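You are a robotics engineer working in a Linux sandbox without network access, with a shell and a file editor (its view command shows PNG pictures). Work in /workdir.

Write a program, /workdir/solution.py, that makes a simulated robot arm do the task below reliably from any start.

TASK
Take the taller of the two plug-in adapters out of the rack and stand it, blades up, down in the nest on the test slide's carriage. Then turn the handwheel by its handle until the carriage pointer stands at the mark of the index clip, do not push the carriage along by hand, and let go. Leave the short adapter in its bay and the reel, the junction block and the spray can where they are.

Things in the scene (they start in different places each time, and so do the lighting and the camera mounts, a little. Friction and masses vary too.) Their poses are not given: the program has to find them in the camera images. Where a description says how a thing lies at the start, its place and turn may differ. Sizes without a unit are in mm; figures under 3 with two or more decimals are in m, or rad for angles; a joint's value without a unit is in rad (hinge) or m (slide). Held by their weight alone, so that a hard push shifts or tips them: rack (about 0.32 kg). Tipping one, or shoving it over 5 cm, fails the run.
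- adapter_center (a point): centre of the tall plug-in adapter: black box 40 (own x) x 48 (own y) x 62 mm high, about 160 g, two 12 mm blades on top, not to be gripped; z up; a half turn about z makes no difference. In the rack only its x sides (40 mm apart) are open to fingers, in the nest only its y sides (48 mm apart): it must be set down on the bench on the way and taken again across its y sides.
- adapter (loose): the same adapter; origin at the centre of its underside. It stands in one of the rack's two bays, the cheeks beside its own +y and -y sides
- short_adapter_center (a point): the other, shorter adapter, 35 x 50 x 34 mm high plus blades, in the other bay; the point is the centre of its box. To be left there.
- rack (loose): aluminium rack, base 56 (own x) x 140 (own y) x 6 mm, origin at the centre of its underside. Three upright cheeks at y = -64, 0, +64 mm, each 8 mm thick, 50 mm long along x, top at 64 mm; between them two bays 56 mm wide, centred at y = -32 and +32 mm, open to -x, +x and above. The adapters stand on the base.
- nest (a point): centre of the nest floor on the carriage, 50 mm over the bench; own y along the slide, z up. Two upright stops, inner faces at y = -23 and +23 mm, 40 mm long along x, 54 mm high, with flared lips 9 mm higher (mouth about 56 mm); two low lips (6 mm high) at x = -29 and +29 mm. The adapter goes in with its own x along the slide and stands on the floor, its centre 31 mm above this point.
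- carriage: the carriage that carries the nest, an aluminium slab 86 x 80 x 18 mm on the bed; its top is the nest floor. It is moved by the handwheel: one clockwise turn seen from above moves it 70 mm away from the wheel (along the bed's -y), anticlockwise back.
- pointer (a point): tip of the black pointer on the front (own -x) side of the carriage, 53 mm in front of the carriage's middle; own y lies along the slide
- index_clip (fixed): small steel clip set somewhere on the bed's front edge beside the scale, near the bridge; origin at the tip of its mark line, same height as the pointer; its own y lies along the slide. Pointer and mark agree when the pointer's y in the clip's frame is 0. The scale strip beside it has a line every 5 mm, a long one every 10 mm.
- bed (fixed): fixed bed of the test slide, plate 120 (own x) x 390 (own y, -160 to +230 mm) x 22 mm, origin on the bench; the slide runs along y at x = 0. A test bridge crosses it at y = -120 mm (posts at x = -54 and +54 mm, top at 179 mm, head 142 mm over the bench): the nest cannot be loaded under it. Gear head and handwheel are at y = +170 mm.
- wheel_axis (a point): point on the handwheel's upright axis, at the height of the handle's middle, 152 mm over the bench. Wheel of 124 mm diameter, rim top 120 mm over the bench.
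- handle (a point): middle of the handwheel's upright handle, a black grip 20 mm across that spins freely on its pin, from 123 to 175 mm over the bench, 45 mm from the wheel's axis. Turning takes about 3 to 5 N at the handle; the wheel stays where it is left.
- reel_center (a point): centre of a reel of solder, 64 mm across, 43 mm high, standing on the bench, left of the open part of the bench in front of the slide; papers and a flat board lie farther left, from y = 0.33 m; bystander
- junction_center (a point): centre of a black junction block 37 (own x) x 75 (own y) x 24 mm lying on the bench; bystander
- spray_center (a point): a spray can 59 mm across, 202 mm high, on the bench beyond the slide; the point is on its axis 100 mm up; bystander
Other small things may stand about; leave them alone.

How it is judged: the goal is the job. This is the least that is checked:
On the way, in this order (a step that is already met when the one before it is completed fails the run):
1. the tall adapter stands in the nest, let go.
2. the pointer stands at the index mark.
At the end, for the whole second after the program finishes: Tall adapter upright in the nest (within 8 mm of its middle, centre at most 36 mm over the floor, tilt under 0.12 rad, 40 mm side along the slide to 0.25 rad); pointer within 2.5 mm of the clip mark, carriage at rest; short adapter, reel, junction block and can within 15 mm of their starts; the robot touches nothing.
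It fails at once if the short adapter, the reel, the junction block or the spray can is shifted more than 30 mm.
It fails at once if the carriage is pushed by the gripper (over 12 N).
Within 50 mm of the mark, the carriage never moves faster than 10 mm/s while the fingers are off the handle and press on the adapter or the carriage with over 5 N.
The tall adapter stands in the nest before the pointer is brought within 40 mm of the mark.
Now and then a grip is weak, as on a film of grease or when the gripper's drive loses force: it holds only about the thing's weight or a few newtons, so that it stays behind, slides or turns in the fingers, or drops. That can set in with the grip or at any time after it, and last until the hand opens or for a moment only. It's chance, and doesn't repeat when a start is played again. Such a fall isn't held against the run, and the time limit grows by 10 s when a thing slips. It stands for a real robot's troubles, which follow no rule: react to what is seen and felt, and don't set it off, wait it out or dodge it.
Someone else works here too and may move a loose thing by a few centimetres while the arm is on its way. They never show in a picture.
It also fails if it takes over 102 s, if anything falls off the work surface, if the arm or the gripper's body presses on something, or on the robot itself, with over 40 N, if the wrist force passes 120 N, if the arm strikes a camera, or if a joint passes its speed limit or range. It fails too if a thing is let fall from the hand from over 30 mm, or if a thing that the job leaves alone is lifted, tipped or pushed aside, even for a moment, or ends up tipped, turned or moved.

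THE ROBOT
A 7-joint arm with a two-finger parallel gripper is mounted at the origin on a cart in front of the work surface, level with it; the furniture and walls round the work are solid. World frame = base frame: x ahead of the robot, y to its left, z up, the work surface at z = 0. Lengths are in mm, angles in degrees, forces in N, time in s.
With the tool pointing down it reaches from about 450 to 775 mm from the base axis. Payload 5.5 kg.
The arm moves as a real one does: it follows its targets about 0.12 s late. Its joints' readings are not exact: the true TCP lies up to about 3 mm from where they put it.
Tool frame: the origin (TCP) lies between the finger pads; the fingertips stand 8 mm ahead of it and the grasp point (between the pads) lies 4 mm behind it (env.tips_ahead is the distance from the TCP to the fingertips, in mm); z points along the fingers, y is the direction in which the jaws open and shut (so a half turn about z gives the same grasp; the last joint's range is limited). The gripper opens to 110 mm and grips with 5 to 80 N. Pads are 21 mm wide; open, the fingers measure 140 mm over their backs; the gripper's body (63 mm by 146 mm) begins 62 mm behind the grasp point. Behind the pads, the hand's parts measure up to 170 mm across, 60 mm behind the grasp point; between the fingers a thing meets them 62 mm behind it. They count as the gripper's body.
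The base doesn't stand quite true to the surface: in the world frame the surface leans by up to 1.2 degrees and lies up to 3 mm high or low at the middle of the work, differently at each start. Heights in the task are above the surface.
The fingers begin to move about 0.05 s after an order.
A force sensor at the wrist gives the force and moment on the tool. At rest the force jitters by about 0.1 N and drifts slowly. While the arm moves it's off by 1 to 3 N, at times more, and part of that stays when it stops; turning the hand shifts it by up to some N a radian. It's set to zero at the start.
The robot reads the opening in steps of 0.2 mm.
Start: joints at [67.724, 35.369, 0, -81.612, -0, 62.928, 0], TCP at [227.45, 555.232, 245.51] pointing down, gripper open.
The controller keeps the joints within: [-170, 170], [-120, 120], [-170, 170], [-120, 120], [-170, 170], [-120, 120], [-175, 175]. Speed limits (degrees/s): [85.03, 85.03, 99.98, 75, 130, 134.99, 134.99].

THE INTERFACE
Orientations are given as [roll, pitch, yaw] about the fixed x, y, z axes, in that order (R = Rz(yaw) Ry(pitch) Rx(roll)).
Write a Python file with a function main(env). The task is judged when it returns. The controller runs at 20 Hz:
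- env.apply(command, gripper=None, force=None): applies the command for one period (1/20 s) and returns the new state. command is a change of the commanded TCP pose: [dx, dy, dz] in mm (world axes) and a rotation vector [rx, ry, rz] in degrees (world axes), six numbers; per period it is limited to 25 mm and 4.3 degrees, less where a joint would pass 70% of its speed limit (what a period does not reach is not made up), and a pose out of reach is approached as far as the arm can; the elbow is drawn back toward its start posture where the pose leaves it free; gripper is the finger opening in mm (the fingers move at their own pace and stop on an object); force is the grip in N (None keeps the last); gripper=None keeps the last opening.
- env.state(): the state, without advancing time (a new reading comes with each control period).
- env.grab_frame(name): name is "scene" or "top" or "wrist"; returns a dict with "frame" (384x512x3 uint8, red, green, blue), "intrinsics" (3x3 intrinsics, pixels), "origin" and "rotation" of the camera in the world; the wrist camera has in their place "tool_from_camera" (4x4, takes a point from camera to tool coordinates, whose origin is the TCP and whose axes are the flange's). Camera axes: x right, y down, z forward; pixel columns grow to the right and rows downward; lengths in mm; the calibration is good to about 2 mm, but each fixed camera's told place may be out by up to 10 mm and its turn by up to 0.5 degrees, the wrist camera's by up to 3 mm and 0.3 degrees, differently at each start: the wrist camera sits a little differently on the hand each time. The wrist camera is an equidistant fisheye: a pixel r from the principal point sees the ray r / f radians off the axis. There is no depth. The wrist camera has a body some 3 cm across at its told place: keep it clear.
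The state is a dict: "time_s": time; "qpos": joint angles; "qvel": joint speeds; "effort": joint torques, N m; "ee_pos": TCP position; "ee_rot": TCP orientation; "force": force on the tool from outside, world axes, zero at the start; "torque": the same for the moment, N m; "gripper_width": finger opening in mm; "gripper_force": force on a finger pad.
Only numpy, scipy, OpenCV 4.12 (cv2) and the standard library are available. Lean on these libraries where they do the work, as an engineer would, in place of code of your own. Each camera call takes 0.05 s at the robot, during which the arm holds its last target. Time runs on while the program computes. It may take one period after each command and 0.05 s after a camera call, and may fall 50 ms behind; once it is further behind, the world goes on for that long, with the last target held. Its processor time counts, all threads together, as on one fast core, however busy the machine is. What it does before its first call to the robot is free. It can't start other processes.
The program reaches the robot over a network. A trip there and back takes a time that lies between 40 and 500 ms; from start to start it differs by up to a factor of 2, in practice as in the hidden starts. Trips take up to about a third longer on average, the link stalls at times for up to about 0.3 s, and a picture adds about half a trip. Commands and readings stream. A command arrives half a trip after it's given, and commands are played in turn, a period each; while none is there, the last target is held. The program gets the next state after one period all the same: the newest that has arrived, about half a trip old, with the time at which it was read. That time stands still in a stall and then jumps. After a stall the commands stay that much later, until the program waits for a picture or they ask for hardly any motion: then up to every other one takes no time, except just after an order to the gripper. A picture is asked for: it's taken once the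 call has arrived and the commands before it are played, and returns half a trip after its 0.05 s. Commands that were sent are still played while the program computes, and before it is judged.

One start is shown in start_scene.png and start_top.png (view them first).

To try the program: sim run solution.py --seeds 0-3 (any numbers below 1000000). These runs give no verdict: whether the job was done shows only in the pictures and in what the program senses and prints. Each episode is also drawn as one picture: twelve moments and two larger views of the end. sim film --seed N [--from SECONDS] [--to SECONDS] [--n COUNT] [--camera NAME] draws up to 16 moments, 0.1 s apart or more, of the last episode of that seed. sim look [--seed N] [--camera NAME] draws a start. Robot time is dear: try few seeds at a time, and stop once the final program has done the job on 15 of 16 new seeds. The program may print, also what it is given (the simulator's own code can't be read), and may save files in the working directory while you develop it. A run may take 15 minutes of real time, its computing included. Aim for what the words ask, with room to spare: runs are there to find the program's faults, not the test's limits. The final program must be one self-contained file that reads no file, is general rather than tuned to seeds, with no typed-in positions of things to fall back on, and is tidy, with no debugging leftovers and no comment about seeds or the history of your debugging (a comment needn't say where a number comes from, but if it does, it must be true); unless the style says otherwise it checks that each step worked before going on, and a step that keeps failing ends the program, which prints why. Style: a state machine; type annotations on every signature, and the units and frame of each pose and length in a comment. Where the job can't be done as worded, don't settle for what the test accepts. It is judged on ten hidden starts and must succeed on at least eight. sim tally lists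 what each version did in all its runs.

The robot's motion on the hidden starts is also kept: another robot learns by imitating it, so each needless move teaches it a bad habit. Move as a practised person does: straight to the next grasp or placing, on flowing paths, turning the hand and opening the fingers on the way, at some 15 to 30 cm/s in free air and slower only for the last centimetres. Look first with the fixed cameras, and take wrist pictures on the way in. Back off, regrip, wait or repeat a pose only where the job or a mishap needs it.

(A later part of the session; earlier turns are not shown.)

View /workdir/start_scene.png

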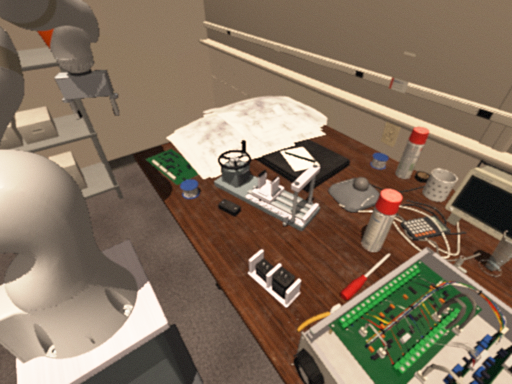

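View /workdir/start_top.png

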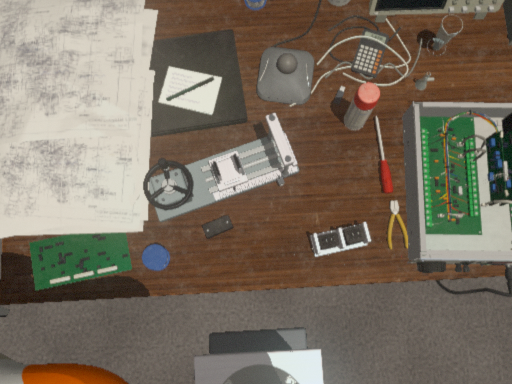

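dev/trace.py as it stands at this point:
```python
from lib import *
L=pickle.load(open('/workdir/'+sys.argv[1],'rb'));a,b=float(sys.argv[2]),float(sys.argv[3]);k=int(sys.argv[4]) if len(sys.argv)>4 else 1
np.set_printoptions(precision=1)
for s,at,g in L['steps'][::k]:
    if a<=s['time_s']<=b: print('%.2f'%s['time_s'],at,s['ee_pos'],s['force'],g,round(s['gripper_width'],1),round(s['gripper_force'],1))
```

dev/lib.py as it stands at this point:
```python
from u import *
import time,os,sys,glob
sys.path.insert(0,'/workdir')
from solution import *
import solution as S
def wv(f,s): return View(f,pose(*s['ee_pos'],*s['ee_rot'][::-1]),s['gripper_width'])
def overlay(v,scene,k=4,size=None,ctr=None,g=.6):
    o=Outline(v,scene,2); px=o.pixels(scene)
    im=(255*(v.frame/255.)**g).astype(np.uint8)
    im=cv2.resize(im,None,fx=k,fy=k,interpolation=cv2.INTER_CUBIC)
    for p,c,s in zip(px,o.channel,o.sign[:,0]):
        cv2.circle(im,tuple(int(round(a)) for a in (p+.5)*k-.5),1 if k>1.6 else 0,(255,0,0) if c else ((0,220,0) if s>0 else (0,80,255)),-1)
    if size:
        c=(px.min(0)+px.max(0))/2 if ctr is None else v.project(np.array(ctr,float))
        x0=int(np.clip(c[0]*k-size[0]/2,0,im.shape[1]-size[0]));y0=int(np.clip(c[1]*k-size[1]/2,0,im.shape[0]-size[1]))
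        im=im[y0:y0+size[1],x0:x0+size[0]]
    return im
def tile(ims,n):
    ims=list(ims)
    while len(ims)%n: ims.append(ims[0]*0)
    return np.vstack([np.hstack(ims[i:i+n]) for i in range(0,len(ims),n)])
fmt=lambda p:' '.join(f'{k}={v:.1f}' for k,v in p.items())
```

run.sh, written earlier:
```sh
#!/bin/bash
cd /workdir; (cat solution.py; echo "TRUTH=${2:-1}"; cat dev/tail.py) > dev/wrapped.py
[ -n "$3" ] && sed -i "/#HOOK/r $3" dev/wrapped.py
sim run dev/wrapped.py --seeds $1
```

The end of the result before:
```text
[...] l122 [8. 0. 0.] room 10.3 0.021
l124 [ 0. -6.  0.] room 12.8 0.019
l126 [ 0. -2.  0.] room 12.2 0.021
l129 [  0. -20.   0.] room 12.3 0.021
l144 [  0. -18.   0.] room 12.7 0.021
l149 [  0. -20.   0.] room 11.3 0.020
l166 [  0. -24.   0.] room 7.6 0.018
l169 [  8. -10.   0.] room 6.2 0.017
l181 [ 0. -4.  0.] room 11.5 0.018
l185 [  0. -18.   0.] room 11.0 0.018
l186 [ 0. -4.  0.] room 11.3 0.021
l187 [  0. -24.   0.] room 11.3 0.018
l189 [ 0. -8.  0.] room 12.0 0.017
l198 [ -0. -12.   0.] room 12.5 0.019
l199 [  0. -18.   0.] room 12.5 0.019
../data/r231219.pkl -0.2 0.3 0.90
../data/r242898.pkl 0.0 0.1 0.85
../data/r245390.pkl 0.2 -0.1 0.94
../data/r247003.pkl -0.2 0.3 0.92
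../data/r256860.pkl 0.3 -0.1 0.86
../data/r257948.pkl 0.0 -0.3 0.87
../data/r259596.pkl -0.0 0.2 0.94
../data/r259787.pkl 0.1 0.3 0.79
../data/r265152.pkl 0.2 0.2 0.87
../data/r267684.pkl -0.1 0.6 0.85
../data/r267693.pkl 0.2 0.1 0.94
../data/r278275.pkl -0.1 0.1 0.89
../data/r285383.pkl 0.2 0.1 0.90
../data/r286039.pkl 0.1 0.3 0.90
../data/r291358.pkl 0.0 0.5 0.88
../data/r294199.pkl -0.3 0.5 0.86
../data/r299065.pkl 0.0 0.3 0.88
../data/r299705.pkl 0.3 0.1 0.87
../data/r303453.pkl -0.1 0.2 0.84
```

```bash
cd /workdir/dev && ./run.sh 166,169,122 1
```

```text
seed 166: ran (27.31 s, 0.67 s of it while the program computed)
  peaks (forces smoothed over 0.04 s; joint_speed as a share of its limit): {'wrist_N': 10.59, 'joint_speed': 0.43}
  printed:
      0.0 s  SURVEY
    data/r300035.pkl
      0.0 s  TAKE_FROM_RACK
      6.1 s  SET_DOWN
     10.5 s  REGRIP
     11.3 s  LOAD_NEST
     15.4 s  READ_SLIDE
    gaps 107.76262781976003 109.94041199341775 seat [1.0, -0.8, -0.5, 0.2]
     16.6 s  CRANK
     22.8 s  CHECK_MARK
    top gap 1.1715242846704115
    done 23.1917
seed 169: ran (26.86 s, 0.68 s of it while the program computed)
  peaks (forces smoothed over 0.04 s; joint_speed as a share of its limit): {'wrist_N': 13.1, 'joint_speed': 0.57}
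  printed:
      0.0 s  SURVEY
    data/r291469.pkl
      0.0 s  TAKE_FROM_RACK
      6.2 s  SET_DOWN
     10.7 s  REGRIP
     11.7 s  LOAD_NEST
     15.0 s  READ_SLIDE
    gaps 105.8663235596551 107.75309631136076 seat [1.0, -1.6, 0.5, 0.2]
     16.4 s  CRANK
     22.3 s  CHECK_MARK
    top gap 0.16778176331351347
    done 22.75
seed 122: ran (27.6 s, 0.68 s of it while the program computed)
  peaks (forces smoothed over 0.04 s; joint_speed as a share of its limit): {'wrist_N': 12.26, 'joint_speed': 0.55}
  printed:
      0.0 s  SURVEY
    data/r253228.pkl
      0.0 s  TAKE_FROM_RACK
      6.1 s  SET_DOWN
     10.7 s  REGRIP
     11.7 s  LOAD_NEST
     15.2 s  READ_SLIDE
    gaps 108.95237707844439 110.5957654705424 seat [1.5, -0.9, 0.2, 0.1]
     16.6 s  CRANK
     22.8 s  CHECK_MARK
    top gap None
    done 23.2417
seed 122 drawn, picture: /workdir/pics/film_40_122.png
seed 166 drawn, picture: /workdir/pics/film_40_166.png
seed 169 drawn, picture: /workdir/pics/film_40_169.png
3 run
```

```bash
cd /workdir/dev && python3 truth.py 300035 291469 253228 294199 231219; python3 trace.py data/r300035.pkl 4.2 6.6 2
```

View /workdir/a.png

View /workdir/pics/film_40_166.png

```text
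300035 gap 0.4 seat 2.4 0.7 clip -100 F [ 2.  4. 11.] [ 3.  2. 11.] [5. 5. 5.] Fh [5. 5. 5.] q4 -115.7 q7 118.0
291469 gap 0.1 seat 1.7 -0.5 clip -102 F [3. 2. 9.] [ 2.  2. 10.] [ 8. 10.  7.] Fh [ 9. 10.  7.] q4 -114.7 q7 122.0
253228 gap -0.2 seat 2.5 0.6 clip -98 F [ 2.  3. 13.] [ 3.  2. 11.] [ 7. 10.  7.] Fh [ 8. 10.  6.] q4 -112.9 q7 111.0
294199 gap -0.2 seat 2.2 0.7 clip -103 F [3. 3. 4.] [ 3.  2. 12.] [9. 8. 9.] Fh [8. 8. 9.] q4 -115.7 q7 132.0
231219 gap 0.2 seat 2.7 0.0 clip -104 F [ 4.  3. 10.] [ 2.  3. 10.] [16. 11. 15.] Fh [15. 12. 14.] q4 -113.8 q7 147.0
4.25 [ 413.1 -171.1  132.   -89.7    0. ] [ 413.1 -171.1  132. ] [-0.3  0.5  0.2] 80.0 80.1 0.0
4.33 [ 415.3 -171.8  130.1  -90.1    0. ] [ 413.1 -171.1  132. ] [-0.7  0.8  0.2] 80.0 80.1 0.0
4.44 [ 420.  -173.2  123.6  -91.1    0. ] [ 414.  -171.4  131.2] [-1.4  0.8  1.2] 80.0 80.1 0.0
4.55 [ 422.  -173.9  110.   -91.5    0. ] [ 417.4 -172.5  127.3] [-0.8  0.7  1.6] 80.0 80.1 0.0
4.62 [ 422.  -173.9   94.7  -91.5    0. ] [ 420.3 -173.3  121.2] [0.2 0.5 2.1] 80.0 80.1 0.0
4.73 [ 422.  -173.9   85.5  -91.5    0. ] [ 421.8 -173.8  106.5] [ 0.   0.7 -0.3] 80.0 80.1 0.0
4.84 [ 422.  -173.9   82.4  -91.5    0. ] [ 421.9 -173.8   92.6] [-0.3  0.3 -1.1] 80.0 80.1 0.0
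4.94 [ 422.  -173.9   82.4  -91.5    0. ] [ 421.9 -173.8   85.3] [-0.3  0.3 -1.1] 102.0 80.1 0.0
5.05 [ 422.  -173.9   82.4  -91.5    0. ] [ 421.9 -173.8   82.8] [-0.7  0.7 -0. ] 102.0 80.1 0.0
5.14 [ 422.  -173.9   81.5  -91.5    0. ] [ 421.9 -173.8   82.5] [-0.4  0.6 -0.1] 102.0 95.6 0.0
5.23 [ 422.  -173.9   75.7  -91.5    0. ] [ 422.  -173.9   82.3] [-0.2  0.4  0.7] 102.0 101.2 0.0
5.34 [ 422.  -173.9   68.2  -91.5    0. ] [ 422.1 -173.9   79.6] [-0.1  0.8  1.2] 102.0 101.9 0.0
5.45 [ 422.  -173.9   60.6  -91.5    0. ] [ 422.  -173.9   72.8] [-0.2  0.3 -0.1] 102.0 101.9 0.0
5.55 [ 422.  -173.9   53.1  -91.5    0. ] [ 422.  -173.9   66. ] [-0.3  0.6 -0. ] 102.0 101.9 0.0
5.65 [ 422.  -173.9   47.3  -91.5    0. ] [ 422.  -173.9   59.1] [-0.2  0.5  0.1] 102.0 101.9 0.0
5.75 [ 422.  -173.9   46.4  -91.5    0. ] [ 422.  -173.9   52.1] [-0.6  0.5 -0.3] 0.0 101.9 0.0
5.84 [ 422.  -173.9   46.4  -91.5    0. ] [ 421.9 -173.8   47.9] [-0.2  0.5 -0.8] 0.0 101.9 0.0
5.94 [ 422.  -173.9   46.4  -91.5    0. ] [ 421.9 -173.8   46.6] [-0.5  0.5 -0.2] 0.0 87.8 0.0
6.03 [ 422.  -173.9   46.4  -91.5    0. ] [ 422.  -173.9   46.5] [-0.   0.3 -0.1] 0.0 56.4 0.1
6.14 [ 422.  -173.9   46.4  -91.5    0. ] [ 421.9 -173.9   46.4] [-1.  -0.1  1.9] 0.0 39.9 22.0
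6.24 [ 422.  -173.9   47.3  -91.5    0. ] [ 421.9 -173.9   46.4] [-1.1  0.2  1.9] 0.0 39.9 22.0
6.34 [ 422.  -173.9   54.2  -91.5    0. ] [ 421.9 -173.9   46.5] [-0.3  0.4 -1.8] 0.0 39.9 22.0
6.44 [ 422.  -173.9   67.9  -91.5    0. ] [ 421.8 -173.8   48.7] [-0.2  0.3 -2.7] 0.0 39.9 22.0
6.55 [ 422.  -173.9   88.3  -91.5    0. ] [ 421.8 -173.8   57.5] [-0.4  0.3 -3.1] 0.0 39.9 22.0
```

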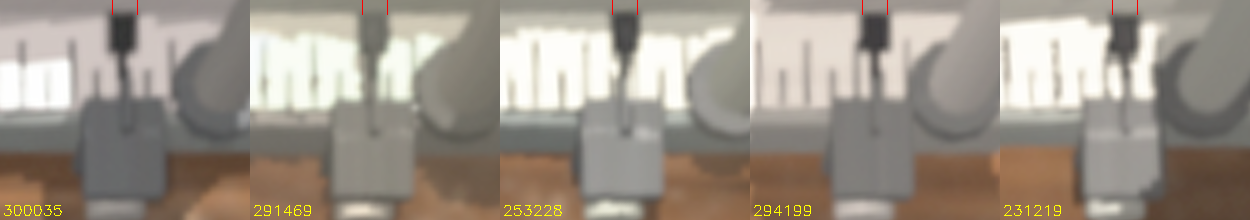

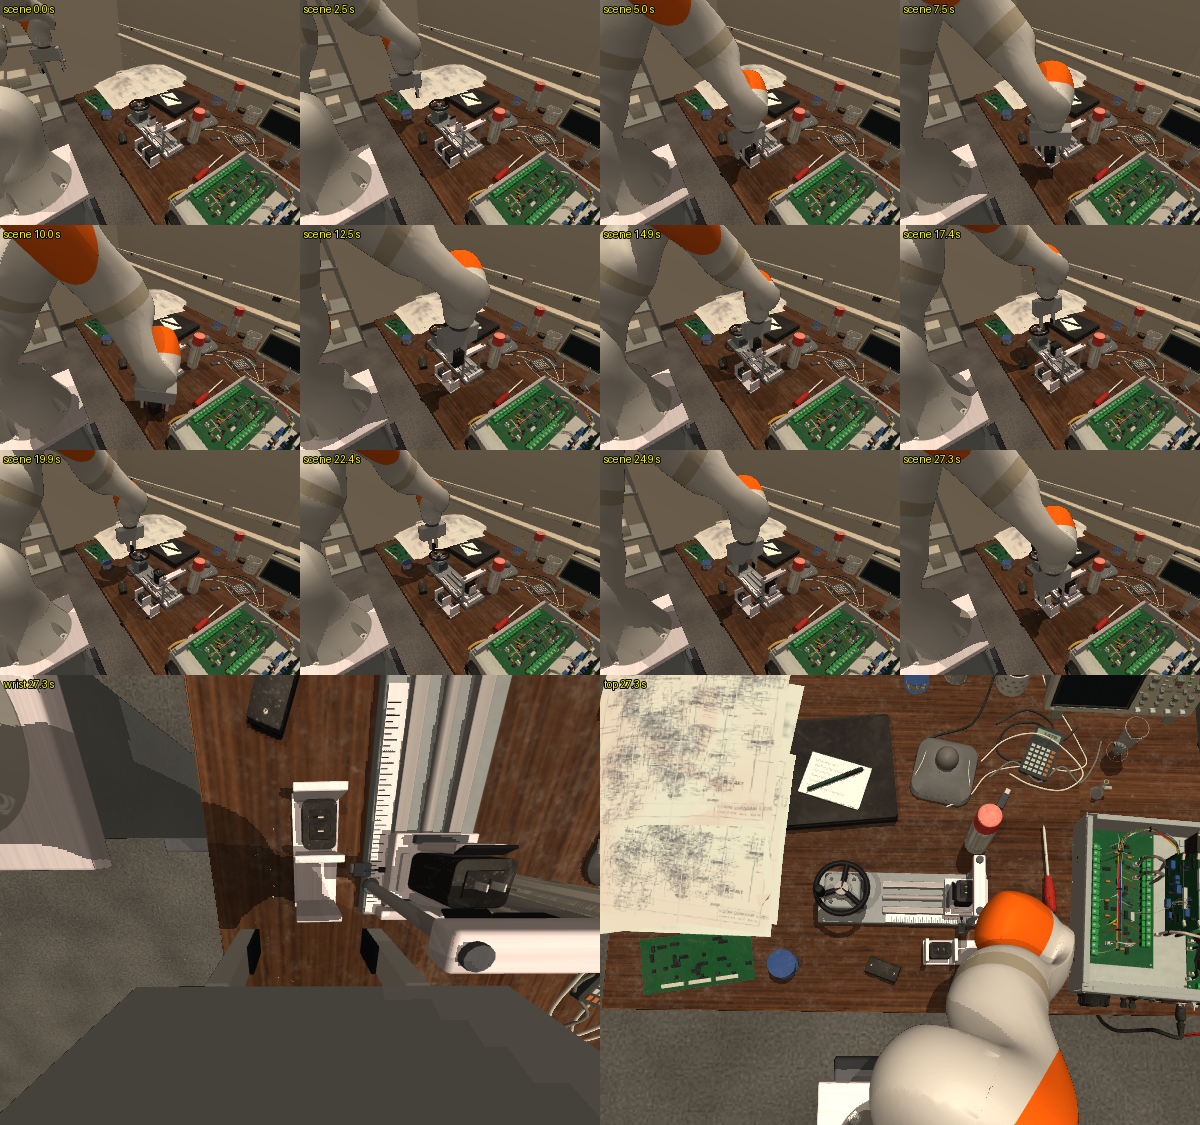

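```bash
cd /workdir/dev && (echo "    WHEN = [lambda j,a: j.visits[State.SET_DOWN]==1 and a.at[2]>52, lambda j,a: j.visits[State.SET_DOWN]==2 and np.linalg.norm(a.at[:2]-j.adapter[:2,3])>110]"; cat hookA.txt) > hook.txt; ./run.sh 17,19 0 dev/hook.txt
```

```text
seed 17: ran (51.37 s, 1.89 s of it while the program computed)
  peaks (forces smoothed over 0.04 s; joint_speed as a share of its limit): {'wrist_N': 16.22, 'joint_speed': 0.61}
  printed:
      0.0 s  SURVEY
    data/r271284.pkl
      0.0 s  TAKE_FROM_RACK
      6.2 s  SET_DOWN
    INJECT [ 430. -271.   53. -120.    0.]
    the adapter slipped
      7.2 s  TAKE_FROM_RACK
      9.4 s  SET_DOWN
    INJECT [ 413. -160.  121. -161.    0.]
     12.8 s  REGRIP
    the adapter is not where it was
     13.3 s  SEARCH
     14.6 s  STAND_UP
     28.4 s  SEARCH
     32.0 s  PICK_UP
     34.5 s  LOAD_NEST
     38.6 s  READ_SLIDE
    gaps 103.34978128578192 104.7590963585484 seat [1.7, -1.9, 0.2, 0.2]
     40.1 s  CRANK
     46.0 s  CHECK_MARK
     46.5 s  CRANK
     49.1 s  CHECK_MARK
    top gap -1.1926972184741942
    done 49.5667
seed 19: stopped at 11.58 s: the force at the wrist passed 120 N (11.58 s, 0.54 s of it while the program computed)
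  peaks (forces smoothed over 0.04 s; joint_speed as a share of its limit): {'wrist_N': 137.71, 'joint_speed': 0.46}
  printed:
      0.0 s  SURVEY
    data/r250017.pkl
      0.0 s  TAKE_FROM_RACK
      6.3 s  SET_DOWN
    INJECT [ 491. -229.   52. -116.    0.]
    the adapter slipped
      7.5 s  TAKE_FROM_RACK
      9.5 s  SET_DOWN
    INJECT [ 409. -154.   72. -182.    0.]
seed 17 drawn, picture: /workdir/pics/film_42_17.png
seed 19 drawn, picture: /workdir/pics/film_42_19.png
2 run
```

```bash
cd /workdir/dev && python3 trace.py data/r250017.pkl 10.6 12 1; echo; python3 trace.py data/r271284.pkl 10.2 13 1; cd ..; sim film --seed 19 --from 10.8 --to 11.6 --n 8 --camera wrist
```

View /workdir/pics/film_42_17.png

```text
10.62 [ 456.7 -197.9  120.7 -144.     0. ] [ 478.3 -217.4  125.7] [-0.6 -0.7 -2.2] 0.0 39.9 21.9
10.68 [ 452.3 -193.9  119.6 -147.5    0. ] [ 474.  -213.5  124.8] [-0.4 -0.  -2.1] 0.0 39.9 21.9
10.72 [ 447.9 -189.9  118.5 -151.     0. ] [ 469.7 -209.6  123.7] [-0.  -0.1 -2.8] 0.0 39.9 21.9
10.78 [ 443.5 -185.9  117.4 -154.5    0. ] [ 465.3 -205.6  122.7] [ 0.6  0.3 -2.2] 0.0 39.9 21.9
10.82 [ 439.1 -182.   116.3 -158.     0. ] [ 461.7 -202.3  121.8] [-0.3  1.1 -2.4] 0.0 39.9 21.9
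10.87 [ 434.7 -178.   115.1 -161.4    0. ] [ 457.3 -198.3  120.7] [ 0.7  0.4 -2.3] 0.0 39.9 21.9
10.93 [ 430.6 -174.3  112.1 -164.7    0. ] [ 451.4 -193.   119.3] [ 0.4  0.2 -3.1] 0.0 39.9 21.9
10.95 [ 426.9 -171.   106.6 -167.6    0. ] [ 449.9 -191.7  118.9] [ 0.1 -0.5 -2.5] 0.0 39.9 21.9
11.00 [ 423.  -167.4   99.3 -170.7    0. ] [ 445.5 -187.7  117.8] [-0.3  0.  -2. ] 0.0 39.9 21.9
11.08 [ 418.7 -163.5   91.1 -174.1    0. ] [ 438.4 -181.2  115.9] [-0.3 -0.4 -0.8] 0.0 39.9 21.9
11.13 [ 414.6 -159.8   83.5 -177.3    0. ] [ 434.5 -177.7  113.9] [-0.  -0.7 -0. ] 0.0 39.9 21.9
11.17 [ 411.2 -156.7   77.2 -180.     0. ] [ 432.  -175.3  111.7] [-0.1 -1.1  0.2] 0.0 39.9 21.9
11.20 [ 408.6 -154.3   71.9 -182.1    0. ] [ 429.5 -173.   108.6] [ 0.7 -0.1  0.4] 44.93 39.9 21.9
11.24 [ 407.1 -153.    67.2 -183.3    0. ] [ 426.3 -170.1  103.7] [ 1.3 -0.9  0.7] 44.93 39.9 21.9
11.32 [ 406.4 -152.4   63.2 -183.8    0. ] [ 420.2 -164.4   93. ] [ 1.   0.3 -1.9] 44.93 39.9 21.9
11.38 [ 406.1 -152.    59.3 -184.1    0. ] [ 415.6 -160.3   84.8] [-0.5  0.5 -3. ] 44.93 39.9 21.9
11.42 [ 406.  -152.    55.3 -184.2    0. ] [ 412.7 -157.8   79.5] [-0.1 -0.4 -2.7] 0.0 39.9 21.9
11.47 [ 406.  -152.    51.3 -184.2    0. ] [ 410.  -155.4   73.9] [ 0.1 -0.3 -0.5] 0.0 42.8 0.0

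10.22 [ 429.1 -258.1  131.5 -124.5    0. ] [ 431.5 -271.5  114.2] [ 0.1 -0.1  0.7] 0.0 39.9 22.0
10.28 [ 428.  -251.1  130.7 -127.1    0. ] [ 431.4 -271.2  121.2] [ 0.4 -0.7  0.6] 0.0 39.9 22.0
10.30 [ 426.6 -242.8  129.8 -130.2    0. ] [ 431.3 -270.7  124. ] [ 0.1 -0.8  0.6] 0.0 39.9 22.0
10.36 [ 425.1 -233.6  128.8 -133.7    0. ] [ 430.9 -268.6  128.5] [-0.1 -2.   1.1] 0.0 39.9 22.0
10.41 [ 423.6 -224.3  127.7 -137.1    0. ] [ 430.4 -265.5  130.5] [-0.4 -1.7  0.3] 0.0 39.9 22.0
10.47 [ 422.1 -215.1  126.7 -140.6    0. ] [ 429.5 -259.9  131.1] [ 0.4 -1.7 -0.8] 0.0 39.9 22.0
10.50 [ 420.6 -205.8  125.7 -144.1    0. ] [ 428.8 -255.8  130.9] [ 0.4 -1.3 -1.4] 0.0 39.9 22.0
10.53 [ 419.1 -196.6  124.6 -147.5    0. ] [ 428.  -251.1  130.5] [ 0.4 -1.5 -1.2] 0.0 39.9 22.0
10.58 [ 417.6 -187.3  123.6 -151.     0. ] [ 426.8 -243.1  129.7] [ 1.  -0.6 -1.1] 0.0 39.9 22.0
10.66 [ 416.1 -178.   122.5 -154.4    0. ] [ 424.7 -229.8  128.3] [ 0.5 -0.5 -1. ] 0.0 39.9 22.0
10.70 [ 414.6 -168.8  121.5 -157.9    0. ] [ 423.4 -222.2  127.4] [ 0.8 -0.8 -1.5] 0.0 39.9 22.0
10.77 [ 413.2 -160.5  120.6 -161.     0. ] [ 421.4 -209.9  126.1] [ 0.8  0.6 -0.9] 44.93 39.9 22.0
10.82 [ 412.1 -153.6  119.5 -163.6    0. ] [ 419.7 -199.1  124.8] [ 0.   0.7 -0.9] 44.93 39.9 22.0
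10.88 [ 411.2 -147.8  116.5 -165.7    0. ] [ 418.2 -189.9  123.8] [ 0.4  0.5 -1.2] 44.93 39.9 22.0
10.92 [ 410.4 -143.   111.2 -167.5    0. ] [ 416.9 -182.2  122.9] [ 0.6 -0.1 -0.4] 44.93 39.9 22.0
10.97 [ 409.6 -138.1  103.9 -169.4    0. ] [ 415.5 -173.1  121.9] [ 0.9  1.1 -0.9] 0.0 39.9 22.0
11.02 [ 408.7 -132.3   95.3 -171.5    0. ] [ 414.1 -164.7  120.9] [1.5 1.2 0.5] 0.0 42.4 0.0
11.05 [ 407.8 -126.9   87.3 -173.5    0. ] [ 413.3 -159.7  120.1] [0.7 1.4 1.6] 0.0 43.6 0.1
11.10 [ 407.  -122.4   80.5 -175.2    0. ] [ 412.3 -153.1  117.9] [1.7 1.4 1.6] 0.0 44.5 0.0
11.17 [ 406.5 -119.1   74.9 -176.5    0. ] [ 411.1 -145.6  112.3] [1.4 0.2 1.5] 0.0 44.8 0.0
11.21 [ 406.2 -117.1   71.5 -177.2    0. ] [ 410.4 -141.2  107.2] [ 1.1 -0.2  1.1] 0.0 41.9 0.0
11.27 [ 406.  -116.2   70.1 -177.5    0. ] [ 409.4 -134.8   98.7] [ 0.3  0.2 -0.3] 80.0 24.9 0.0
11.32 [ 406.  -116.2   70.1 -177.5    0. ] [ 408.5 -129.5   91.1] [ 1.2 -0.3 -0.6] 80.0 9.4 0.0
11.38 [ 406.  -116.2   70.1 -177.5    0. ] [ 407.5 -124.2   83.1] [ 0.6 -0.6 -1.7] 80.0 2.7 0.0
11.42 [ 406.  -116.2   70.3 -177.1    0. ] [ 406.9 -121.1   78.4] [ 1.4 -0.5 -1.6] 80.0 1.2 0.0
11.46 [ 406.1 -116.2   70.8 -175.8    0. ] [ 406.5 -118.9   74.8] [ 1.   0.4 -1.3] 80.0 0.5 0.0
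11.52 [ 406.1 -116.2   71.7 -173.7    0. ] [ 406.2 -117.2   72. ] [ 1.   0.6 -1. ] 80.0 5.3 0.0
11.57 [ 406.1 -116.2   72.9 -170.8    0. ] [ 406.  -116.6   70.7] [ 0.9 -0.4 -0.3] 80.0 23.2 0.0
11.60 [ 406.2 -116.2   74.4 -167.3    0. ] [ 406.  -116.4   70.5] [ 1.  -0.1 -0.3] 80.0 32.7 0.0
11.65 [ 406.2 -116.2   75.8 -163.8    0. ] [ 406.  -116.3   70.4] [ 1.  -0.9 -0. ] 80.0 52.8 0.0
11.71 [ 406.3 -116.2   77.2 -160.4    0. ] [ 406.  -116.2   70.7] [ 1.  -0.9 -0.1] 80.0 71.4 0.0
11.78 [ 406.3 -116.2   78.7 -156.9    0. ] [ 406.  -116.2   71.7] [ 1.3 -0.5 -0. ] 80.0 77.9 0.0
11.82 [ 406.4 -116.2   80.1 -153.4    0. ] [ 406.1 -116.1   72.7] [ 1.5 -0.6 -0.6] 80.0 79.4 0.0
11.87 [ 406.4 -116.2   81.5 -150.     0. ] [ 406.1 -116.1   73.8] [ 1.6 -0.1  0.4] 80.0 79.6 0.0
11.92 [ 406.5 -116.2   82.9 -146.5    0. ] [ 406.2 -116.1   75.1] [ 1.9  0.2 -0.3] 80.0 79.9 0.0
11.97 [ 406.5 -116.2   84.4 -143.     0. ] [ 406.2 -116.1   76.8] [ 1.  -0.8  0.5] 80.0 79.9 0.0
12.02 [ 406.6 -116.2   85.8 -139.5    0. ] [ 406.3 -116.1   77.9] [ 1.  -0.7  0.8] 80.0 80.1 0.0
12.07 [ 406.6 -116.2   87.2 -136.1    0. ] [ 406.3 -116.1   79.4] [ 1.5 -1.1  0.3] 80.0 80.1 0.0
12.12 [ 406.7 -116.2   88.7 -132.6    0. ] [ 406.4 -116.1   81. ] [ 2.3 -0.7  0.1] 80.0 80.1 0.0
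12.17 [ 406.7 -116.2   90.1 -129.1    0. ] [ 406.4 -116.1   82.2] [ 0.8 -0.3 -0.2] 80.0 80.1 0.0
12.21 [ 406.8 -116.2   91.5 -125.6    0. ] [ 406.5 -116.1   83.4] [ 0.9 -1.  -0.4] 80.0 80.1 0.0
12.26 [ 406.8 -116.2   93.  -122.2    0. ] [ 406.5 -116.1   84.9] [ 0.6  1.2 -0.5] 80.0 80.1 0.0
12.32 [ 406.9 -116.2   94.4 -118.7    0. ] [ 406.6 -116.1   86.5] [1.  0.1 0. ] 80.0 80.1 0.0
12.36 [ 406.9 -116.2   95.8 -115.2    0. ] [ 406.6 -116.1   87.7] [ 0.9 -0.9 -0.3] 80.0 80.1 0.0
12.41 [ 407.  -116.2   97.3 -111.7    0. ] [ 406.7 -116.1   89.2] [ 0.1 -0.6 -0.4] 80.0 80.1 0.0
12.47 [ 407.  -116.2   98.7 -108.3    0. ] [ 406.7 -116.1   90.8] [0.6 0.1 0.4] 80.0 80.1 0.0
12.49 [ 407.1 -116.2  100.1 -104.8    0. ] [ 406.8 -116.1   91.6] [-0.3 -0.2  0.3] 80.0 80.1 0.0
12.54 [ 407.1 -116.2  101.6 -101.3    0. ] [ 406.8 -116.1   93. ] [-0.3  0.   0.2] 80.0 80.1 0.0
12.61 [ 407.2 -116.2  103.   -97.8    0. ] [ 406.9 -116.1   94.9] [-0.8 -0.2  0. ] 80.0 80.1 0.0
12.63 [ 407.2 -116.2  104.4  -94.4    0. ] [ 406.9 -116.1   95.6] [-0.1 -0.5 -0. ] 80.0 80.1 0.0
12.72 [ 407.3 -116.2  105.7  -91.4    0. ] [ 407.  -116.1   98. ] [0.3 0.6 0.8] 80.0 80.1 0.0
12.77 [ 407.3 -116.2  106.5  -89.3    0. ] [ 407.  -116.1   99.4] [ 0.3 -0.2  0.4] 80.0 80.1 0.0
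12.82 [ 407.3 -116.2  107.   -88.1    0. ] [ 407.1 -116.1  100.9] [-0.   0.3  0.6] 80.0 80.1 0.0
12.86 [ 407.3 -116.2  107.2  -87.6    0. ] [ 407.1 -116.1  102.1] [ 0.8  0.5 -0.3] 80.0 80.1 0.0
12.91 [ 407.3 -116.2  107.2  -87.6    0. ] [ 407.2 -116.1  103.5] [0.2 0.1 1.1] 80.0 80.1 0.0
12.97 [ 407.3 -116.2  107.2  -87.6    0. ] [ 407.3 -116.1  104.9] [-0.6  0.4  0.2] 80.0 80.1 0.0
picture: /workdir/pics/part_3_19.png
```

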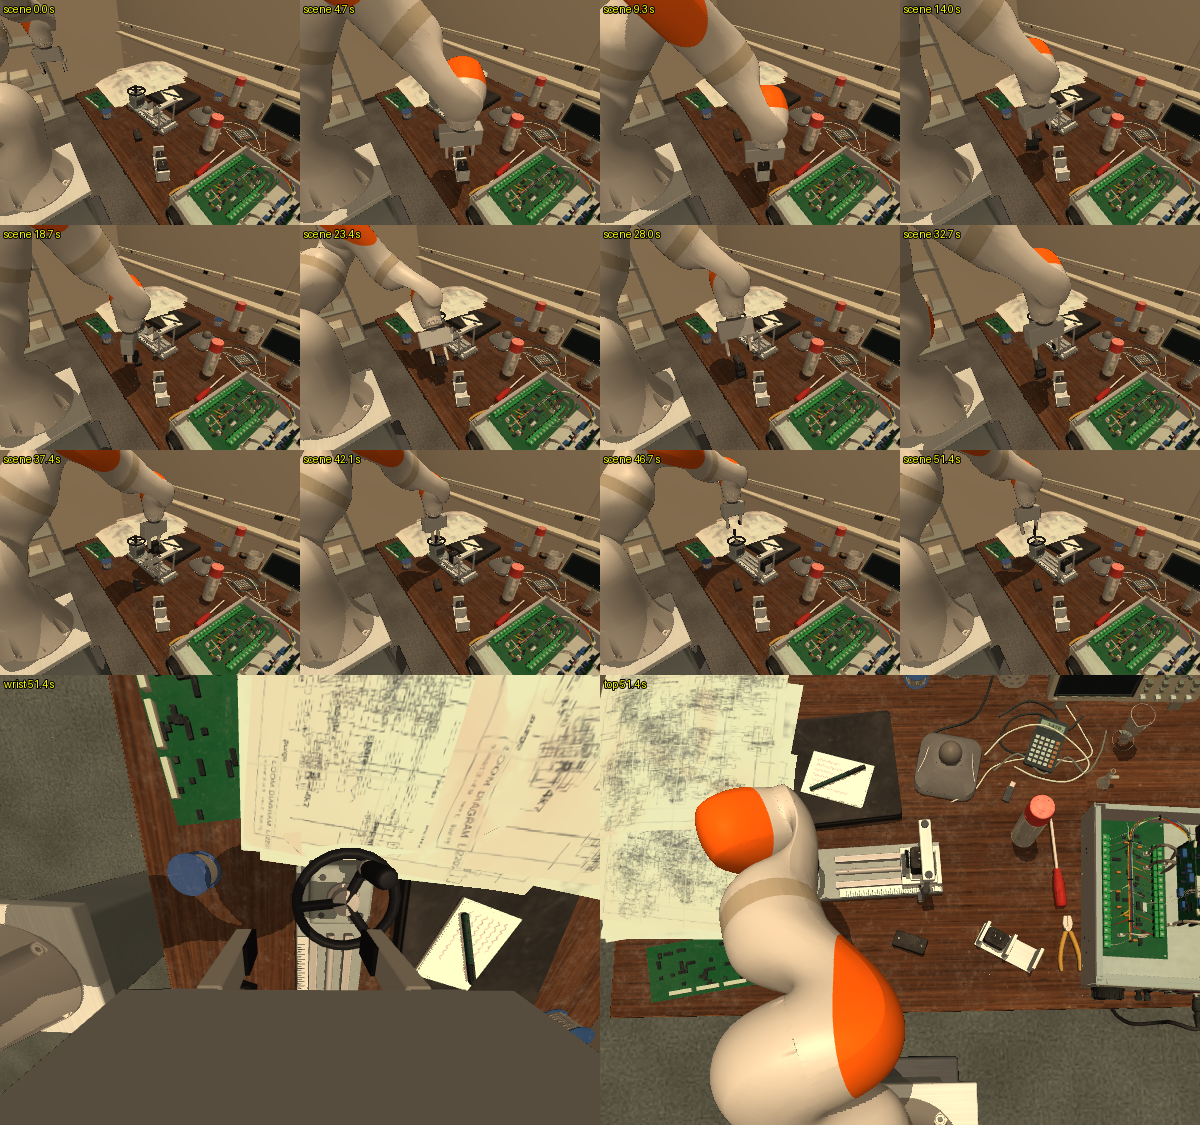

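View /workdir/pics/part_3_19.png

```bash
cd /workdir/dev && python3 trace.py data/r271284.pkl 41 49.5 3; python3 - <<'E'
from lib import *
L=pickle.load(open('../data/r271284.pkl','rb'))
last={}
for x in L['fits']: last[x[0]]=x
for k,x in last.items(): print('    ',x[0],fmt(x[1])[:120],x[3])
E
python3 trace.py data/r271284.pkl 14.6 34.6 10
```

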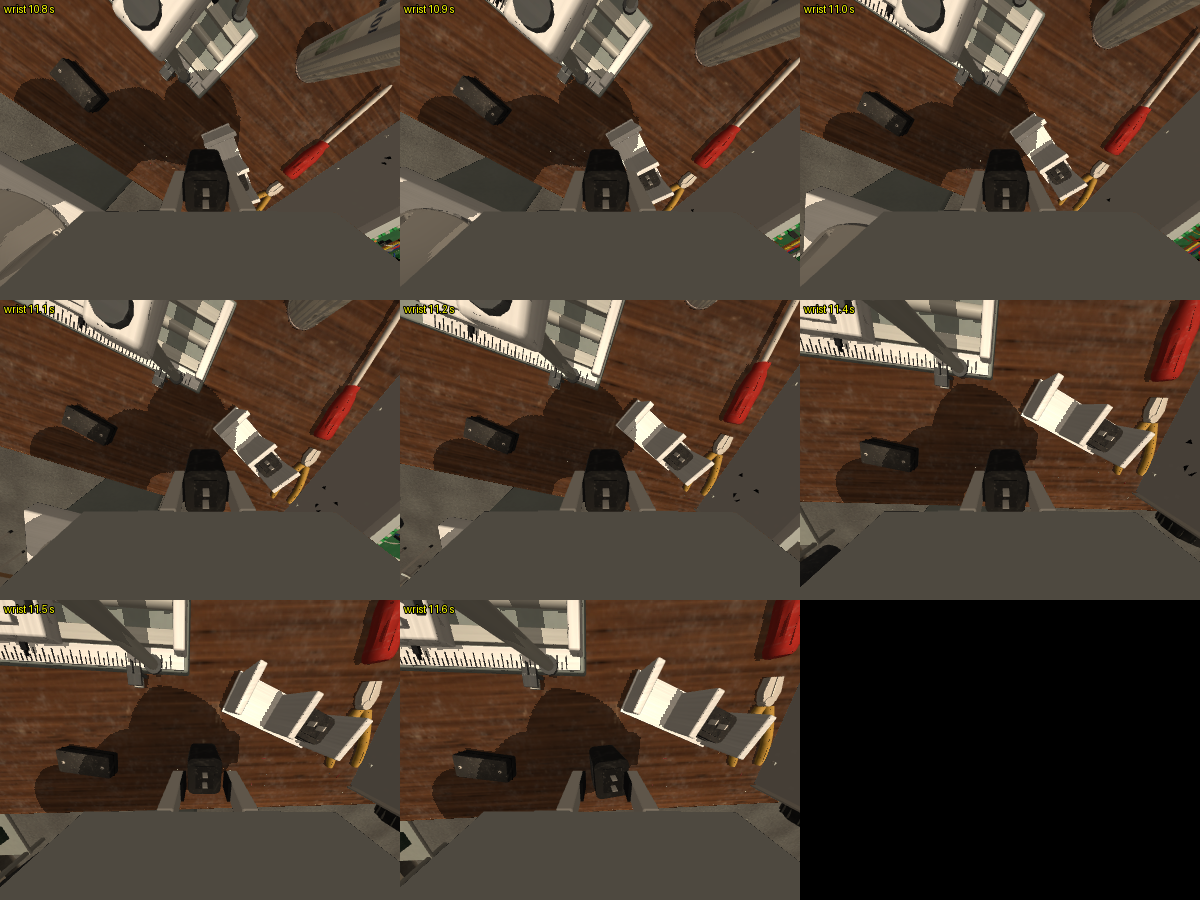

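```text
41.03 [591.8 196.1 181.8 -87.8  -0. ] [592.1 188.6 204.7] [-1.   1.7  2. ] 56.0 55.9 0.0
41.18 [591.8 196.1 169.9 -87.8  -0. ] [592.  195.6 193.2] [0.1 0.5 1.2] 56.0 55.9 0.0
41.33 [591.8 196.1 159.7 -87.8  -0. ] [591.8 196.1 178.6] [-0.1  0.2  0.3] 56.0 55.9 0.0
41.48 [591.8 196.1 158.7 -87.8  -0. ] [591.8 196.1 165.9] [-0.5  0.4 -0.6] 0.0 55.9 0.0
41.59 [591.8 196.1 158.7 -87.8  -0. ] [591.7 196.1 160.6] [-0.2 -0.2 -0.4] 0.0 55.9 0.0
41.79 [591.8 196.1 158.7 -87.8  -0. ] [591.8 196.1 158.8] [-0.9  0.9  4.5] 0.0 20.6 5.7
41.94 [591.8 196.1 158.7 -87.8  -0. ] [591.7 195.9 158.8] [-3.8 -3.4  4.8] 0.0 19.6 22.0
42.08 [585.5 200.7 158.8 -87.8   0. ] [591.7 195.9 158.8] [-4.  -3.2  4.9] 0.0 19.6 22.0
42.20 [574.5 216.2 159.  -87.8   0. ] [591.6 196.  158.8] [ 0.2 -5.3  3.7] 0.0 19.6 22.0
42.38 [571.3 235.5 159.3 -87.8   0. ] [584.2 202.  158.8] [-0.1 -8.2  2.6] 0.0 19.6 22.0
42.52 [576.4 254.3 159.8 -87.8   0. ] [574.9 216.2 159. ] [-7.7 -7.3  7.3] 0.0 19.6 22.0
42.68 [588.9 269.1 160.3 -87.8   0. ] [571.5 236.5 159.3] [-14.1  -3.4   7.8] 0.0 19.6 22.0
42.81 [606.2 277.5 160.7 -87.8   0. ] [575.5 252.4 159.7] [-14.    1.4   5.5] 0.0 19.6 22.0
42.98 [625.5 277.8 160.9 -87.8   0. ] [589.7 269.8 160.1] [-8.7  4.3 -1.9] 0.0 19.6 22.0
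43.13 [643.3 269.9 161.  -87.8   0. ] [607.2 277.5 160.4] [-5.4  3.8 -5.6] 0.0 19.6 22.0
43.28 [656.1 255.2 160.8 -87.8   0. ] [626.3 277.2 160.5] [-3.2  3.9 -7.8] 0.0 19.6 22.0
43.43 [661.7 236.5 160.5 -87.8   0. ] [643.6 268.9 160.6] [-2.5  4.7 -6.3] 0.0 19.6 22.0
43.59 [658.9 217.1 160.1 -87.8   0. ] [656.4 253.1 160.4] [-0.3  4.8 -7.1] 0.0 19.6 22.0
43.74 [648.2 200.7 159.6 -87.8   0. ] [660.9 234.3 160.1] [ 1.7  4.5 -6.9] 0.0 19.6 22.0
43.88 [631.7 190.2 159.1 -87.8   0. ] [657.7 216.4 159.7] [ 1.6  4.  -6. ] 0.0 19.6 22.0
44.02 [612.2 187.6 158.8 -87.8   0. ] [648.4 202.  159.4] [ 1.4  3.3 -5.2] 0.0 19.6 22.0
44.19 [593.5 193.4 158.7 -87.8   0. ] [629.4 190.3 159. ] [ 3.6  2.1 -3.4] 0.0 19.6 22.0
44.30 [578.8 206.5 158.7 -87.8   0. ] [615.6 188.4 158.9] [ 3.8  0.3 -2.4] 0.0 19.6 22.0
44.49 [571.  224.5 159.  -87.8   0. ] [592.2 195.3 158.8] [ 3.4 -1.7  0.1] 0.0 19.6 22.0
44.63 [571.4 244.1 159.4 -87.8   0. ] [579.  207.8 158.9] [ 0.8 -2.9  1.2] 0.0 19.6 22.0
44.77 [579.9 261.8 159.8 -87.8   0. ] [571.9 224.6 159.1] [-1.1 -4.7  4. ] 0.0 19.6 22.0
44.93 [594.9 274.2 160.3 -87.8   0. ] [572.5 245.  159.5] [-4.  -3.3  4.2] 0.0 19.6 22.0
45.08 [613.8 279.3 160.6 -87.8   0. ] [581.2 262.2 159.8] [-3.9 -1.9 -0.2] 0.0 19.6 22.0
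45.24 [630.4 276.4 160.8 -87.8   0. ] [597.3 274.6 160.2] [-4.  -0.9 -2.1] 0.0 19.6 22.0
45.38 [633.6 274.9 160.8 -87.8   0. ] [614.9 278.6 160.4] [-4.5 -1.8 -3.1] 0.0 19.6 22.0
45.54 [633.6 274.9 160.8 -87.8   0. ] [629.8 276.3 160.5] [-1.8  2.5 -1.8] 80.0 19.6 22.0
45.67 [633.6 274.9 168.2 -87.8   0. ] [633.1 275.  160.6] [-0.2 -0.2  0.4] 80.0 31.2 0.0
45.83 [633.6 274.9 190.1 -87.8   0. ] [633.4 274.9 162.6] [-0.5  0.  -1.6] 80.0 75.5 0.0
45.98 [633.6 274.9 207.5 -87.8   0. ] [633.4 274.8 176.5] [ 0.  -0.2 -1.1] 80.0 79.9 0.0
46.14 [633.6 274.9 210.8 -87.8   0. ] [633.7 274.9 199. ] [-0.4  0.1  1.6] 80.0 80.1 0.0
46.67 [632.8 274.3 210.8 -87.8   0. ] [633.5 274.9 210.8] [-0.2  0.2  0.2] 56.0 80.1 0.0
46.84 [623.3 267.  210.2 -87.8   0. ] [633.2 274.5 210.8] [0.  0.4 0.2] 56.0 66.5 0.0
46.98 [602.1 250.8 208.9 -87.8   0. ] [628.9 271.4 210.5] [ 0.9  0.6 -0.2] 56.0 56.6 0.0
47.12 [580.1 234.  207.5 -87.8   0. ] [615.2 260.8 209.6] [ 0.9  1.8 -0.6] 56.0 56.1 0.0
47.12 [571.3 227.2 199.5 -87.8   0. ] [615.2 260.8 209.6] [ 0.9  1.8 -0.6] 56.0 56.1 0.0
47.43 [571.1 227.1 181.4 -87.8   0. ] [581.  234.6 207.7] [-1.1 -0.1  0.4] 56.0 55.9 0.0
47.59 [571.1 227.1 169.7 -87.8   0. ] [576.9 231.6 206.3] [-0.6  0.1  0.8] 56.0 55.9 0.0
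47.73 [571.1 227.1 159.8 -87.8   0. ] [572.1 227.8 197.2] [-1.2 -0.5  1.5] 56.0 55.9 0.0
47.88 [571.1 227.1 158.9 -87.8   0. ] [571.2 227.1 181.2] [-0.1 -0.5  0.5] 0.0 55.9 0.0
48.04 [571.1 227.1 158.9 -87.8   0. ] [571.1 227.1 167.7] [-0.  0.  0.] 0.0 55.9 0.0
48.17 [571.1 227.1 158.9 -87.8   0. ] [571.  227.  160.4] [-0.5 -0.1 -0.8] 0.0 54.4 0.0
48.34 [571.1 227.1 158.9 -87.8   0. ] [571.  227.1 159. ] [-0.6  0.2  0.4] 0.0 6.0 0.0
48.46 [571.1 227.1 158.9 -87.8   0. ] [571.1 227.1 158.9] [-0.4  0.1  0.5] 80.0 0.5 0.0
48.63 [571.1 227.1 159.8 -87.8   0. ] [571.1 227.1 158.9] [-0.6  0.1  0.4] 80.0 0.5 0.0
48.77 [571.1 227.1 172.2 -87.8   0. ] [571.1 227.1 158.9] [-0.3 -0.   0.4] 80.0 1.9 0.0
48.93 [571.1 227.1 195.7 -87.8   0. ] [571.  227.  159.7] [-0.1 -0.3 -0.5] 80.0 56.1 0.0
49.09 [571.1 227.1 208.  -87.8   0. ] [570.9 227.  170.5] [-0.5  0.2 -0.9] 80.0 79.1 0.0
49.23 [571.1 227.1 208.9 -87.8   0. ] [571.1 227.1 190.6] [-0.3 -1.4  0.9] 80.0 79.9 0.0
     1 x=445.6 y=-240.4 z=0.2 yaw=-29.5 lean_x=1.2 lean_y=-0.2 tall_x=1.1 tall_y=-1.8 tall_yaw=-0.2 short_x=3.2 short_y=0.1 [0.94, 0.99, 0.89]
     2 x=446.5 y=-239.6 z=1.0 yaw=-29.5 lean_x=1.6 lean_y=-0.9 tall_x=2.4 tall_y=-1.7 tall_yaw=-0.1 short_x=3.1 short_y=-0.0 [0.94, 0.99, 0.95]
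     3 x=413.0 y=-95.5 z=-0.4 yaw=-88.8 lean_x=0.0 lean_y=0.0 tipped=0.0 side=0.0 [0.19]
     4 x=402.0 y=-70.2 z=-2.7 yaw=331.0 lean_x=0.0 lean_y=0.0 tipped=90.0 side=90.0 [0.58]
     5 x=419.1 y=-102.9 z=20.6 yaw=344.5 lean_x=0.0 lean_y=0.0 tipped=90.0 side=90.0 [0.45]
     6 x=627.0 y=67.0 z=4.4 yaw=2.2 lean_x=1.1 lean_y=-0.5 carriage=-5.6 clip=-107.0 wheel=232.8 across=0.0 along=0.0 held_x=-0 [0.99, 0.83, 0.0, 0.51, 0.0, 0.0, 0.94]
     7 x=626.2 y=66.4 z=4.6 yaw=2.2 lean_x=1.1 lean_y=-0.7 carriage=-5.2 clip=-109.9 wheel=233.3 across=0.0 along=0.0 held_x=-0 [0.91, 0.74, 0.84, 0.93, 0.78, 0.96, 0.96]
     8 x=624.5 y=66.7 z=4.4 yaw=2.2 lean_x=1.1 lean_y=-0.7 carriage=-108.0 clip=-109.9 wheel=186.0 across=0.0 along=0.0 held_x= [0.4, 0.0, 0.0, 0.9, 0.63, 0.67]
     9 x=625.1 y=66.2 z=5.3 yaw=2.2 lean_x=1.1 lean_y=-0.7 carriage=-108.0 clip=-109.9 wheel=66.0 across=0.0 along=0.0 held_x=- [0.48, 0.0, 0.0, 0.82, 0.75, 0.82]
     10 x=615.0 y=69.9 z=-5.7 yaw=2.4 lean_x=0.0 lean_y=0.0 carriage=-108.2 clip=-107.0 wheel=232.8 across=0.0 along=0.0 held_x= [0.45, 0.54, 0.67, 0.08, 0.0, 0.0, 0.82]
15.22 [ 407.3 -165.7  199.5  -89.7    0. ] [ 407.3 -166.2  200. ] [-0.3  0.1  0. ] 80.0 80.1 0.0
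15.73 [ 405.1 -121.7  152.9  -63.3    0. ] [ 406.5 -147.7  180.3] [ 0.1 -0.1  1.1] 80.0 80.1 0.0
16.23 [402.4 -69.8  97.9 -32.1   0. ] [403.6 -92.1 121.4] [-1.1 -1.7 -0.1] 80.0 80.1 0.0
16.73 [402.2 -65.8  57.2 -29.7   0. ] [402.3 -65.9  88. ] [-1.1 -1.2  1.4] 80.0 80.1 0.0
17.23 [402.2 -65.8  23.6 -29.7   0. ] [402.2 -65.8  33.5] [-1.2 -1.  -0.6] 0.0 80.1 0.0
17.73 [402.2 -65.8  24.6 -29.7   0. ] [402.2 -65.7  23.7] [-2.8  0.3  8.1] 0.0 48.2 22.0
18.23 [402.2 -65.8 104.9 -29.8   0. ] [402.3 -65.8  57.9] [-1.  -2.  -2.8] 0.0 48.2 21.9
18.73 [404.4 -71.6 115.5 -59.2   0. ] [403.1 -68.4 114.3] [-1.7 -1.3 -0.8] 0.0 48.2 21.9
19.22 [407.  -78.5 117.8 -94.1   0. ] [405.6 -74.9 116.6] [-0.5 -0.4 -1.3] 0.0 48.2 21.9
19.73 [ 409.5  -85.3  120.  -129.     0. ] [408.1 -81.6 118.7] [ 0.2  0.4 -1.6] 0.0 48.2 21.9
20.23 [ 412.1  -92.2  122.2 -163.9    0. ] [410.6 -88.4 121. ] [ 1.3  0.2 -1.2] 0.0 48.2 21.9
20.73 [ 414.7  -99.1  124.5 -198.9    0. ] [413.2 -95.3 123.2] [ 1.  -0.7 -1.6] 0.0 48.2 21.9
21.23 [ 417.2 -105.9  126.7 -233.8    0. ] [ 415.8 -102.3  125.5] [ 1.1 -0.8 -1.2] 0.0 48.2 21.9
21.72 [ 419.8 -112.8  129.  -268.7    0. ] [ 418.3 -108.9  127.6] [-0.  -1.4 -2. ] 0.0 48.2 21.9
22.23 [ 421.  -116.   126.  -285.     8.7] [ 420.8 -115.8  129.4] [ 0.1 -3.4 -1.1] 0.0 48.2 21.9
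22.71 [ 421.  -116.   117.9 -285.    26.1] [ 420.8 -116.   122.3] [ 0.4 -2.6 -0.9] 0.0 48.2 21.9
23.21 [ 421.  -116.   109.7 -285.    43.6] [ 420.8 -116.   114.2] [ 0.6 -2.5  0.7] 0.0 48.2 21.9
23.72 [ 421.  -116.   101.6 -285.    61. ] [ 420.9 -116.   106.1] [ 0.6 -2.4 -1.1] 0.0 48.2 21.9
24.22 [ 421.  -116.    87.2 -285.    68. ] [ 421.  -115.9   98.6] [ 1.2 -2.3 -1. ] 0.0 48.2 21.9
24.72 [ 421.  -116.    47.7 -285.    68. ] [ 421.  -116.    69.8] [ 0.6 -2.   0. ] 0.0 48.2 21.9
25.22 [ 421.  -116.    33.9 -285.    68. ] [ 421.  -116.    40.8] [ 0.8 -2.   0.3] 0.0 48.4 5.0
25.72 [ 421.  -116.    32.4 -285.    68. ] [ 421.  -116.    32.4] [ 0.7 -2.1  1.5] 80.0 78.2 0.0
26.23 [ 421.  -116.    93.1 -285.    68. ] [ 421. -116.   51.] [ 1.7 -2.3  0.1] 80.0 80.1 0.0
26.73 [ 421.  -116.   130.1 -285.    56.9] [ 421.1 -115.8  118.7] [ 0.7 -1.   1.9] 80.0 80.1 0.0
27.23 [ 421.  -116.   148.3 -285.    39.6] [ 420.9 -116.   138.2] [ 0.6 -2.9  0.8] 80.0 80.1 0.0
27.73 [ 421.  -116.   166.5 -285.    22.3] [ 420.9 -116.   156.6] [ 0.4 -2.7  1.3] 80.0 80.1 0.0
28.23 [ 421.  -116.   184.7 -285.     5. ] [ 420.8 -115.9  174.8] [ 1.1 -2.  -0.3] 80.0 80.1 0.0
28.73 [ 421.  -118.7  190.5 -274.6   -0. ] [ 420.9 -116.2  189.6] [ 0.7 -3.1  0.6] 80.0 80.1 0.0
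29.23 [ 421.  -127.6  192.3 -239.8   -0. ] [ 421.  -122.7  191.3] [ 1.5 -1.8  0.1] 80.0 80.1 0.0
29.72 [ 421.  -136.5  194.1 -204.9   -0. ] [ 421.  -129.3  192.6] [ 1.6 -1.   0.4] 80.0 80.1 0.0
30.23 [ 421.  -145.5  195.9 -170.1   -0. ] [ 421.  -138.3  194.4] [ 1.2 -1.   1. ] 80.0 80.1 0.0
30.73 [ 421.  -154.4  197.7 -135.2   -0. ] [ 421.  -147.3  196.2] [1.2 0.6 0.6] 80.0 80.1 0.0
31.20 [ 421.  -163.3  199.5 -100.4   -0. ] [ 421.  -155.6  197.9] [ 0.2  0.5 -0.2] 80.0 80.1 0.0
32.58 [ 421.1 -164.3  197.2  -90.4    0. ] [ 421. -166.  200.] [-0.3 -0.1  0.2] 80.0 80.1 0.0
33.11 [ 425.4 -115.5  116.4 -102.8    0. ] [ 423.3 -143.6  162.6] [ 0.7 -0.5  1.6] 80.0 80.1 0.0
33.62 [ 426.4 -104.9   78.4 -105.5    0. ] [ 426.3 -105.2   98.6] [-0.1  0.8  0.9] 80.0 80.1 0.0
34.11 [ 426.4 -104.9   43.9 -105.5    0. ] [ 426.4 -104.9   54.7] [-0.1  0.6  0.2] 0.0 80.1 0.0
```

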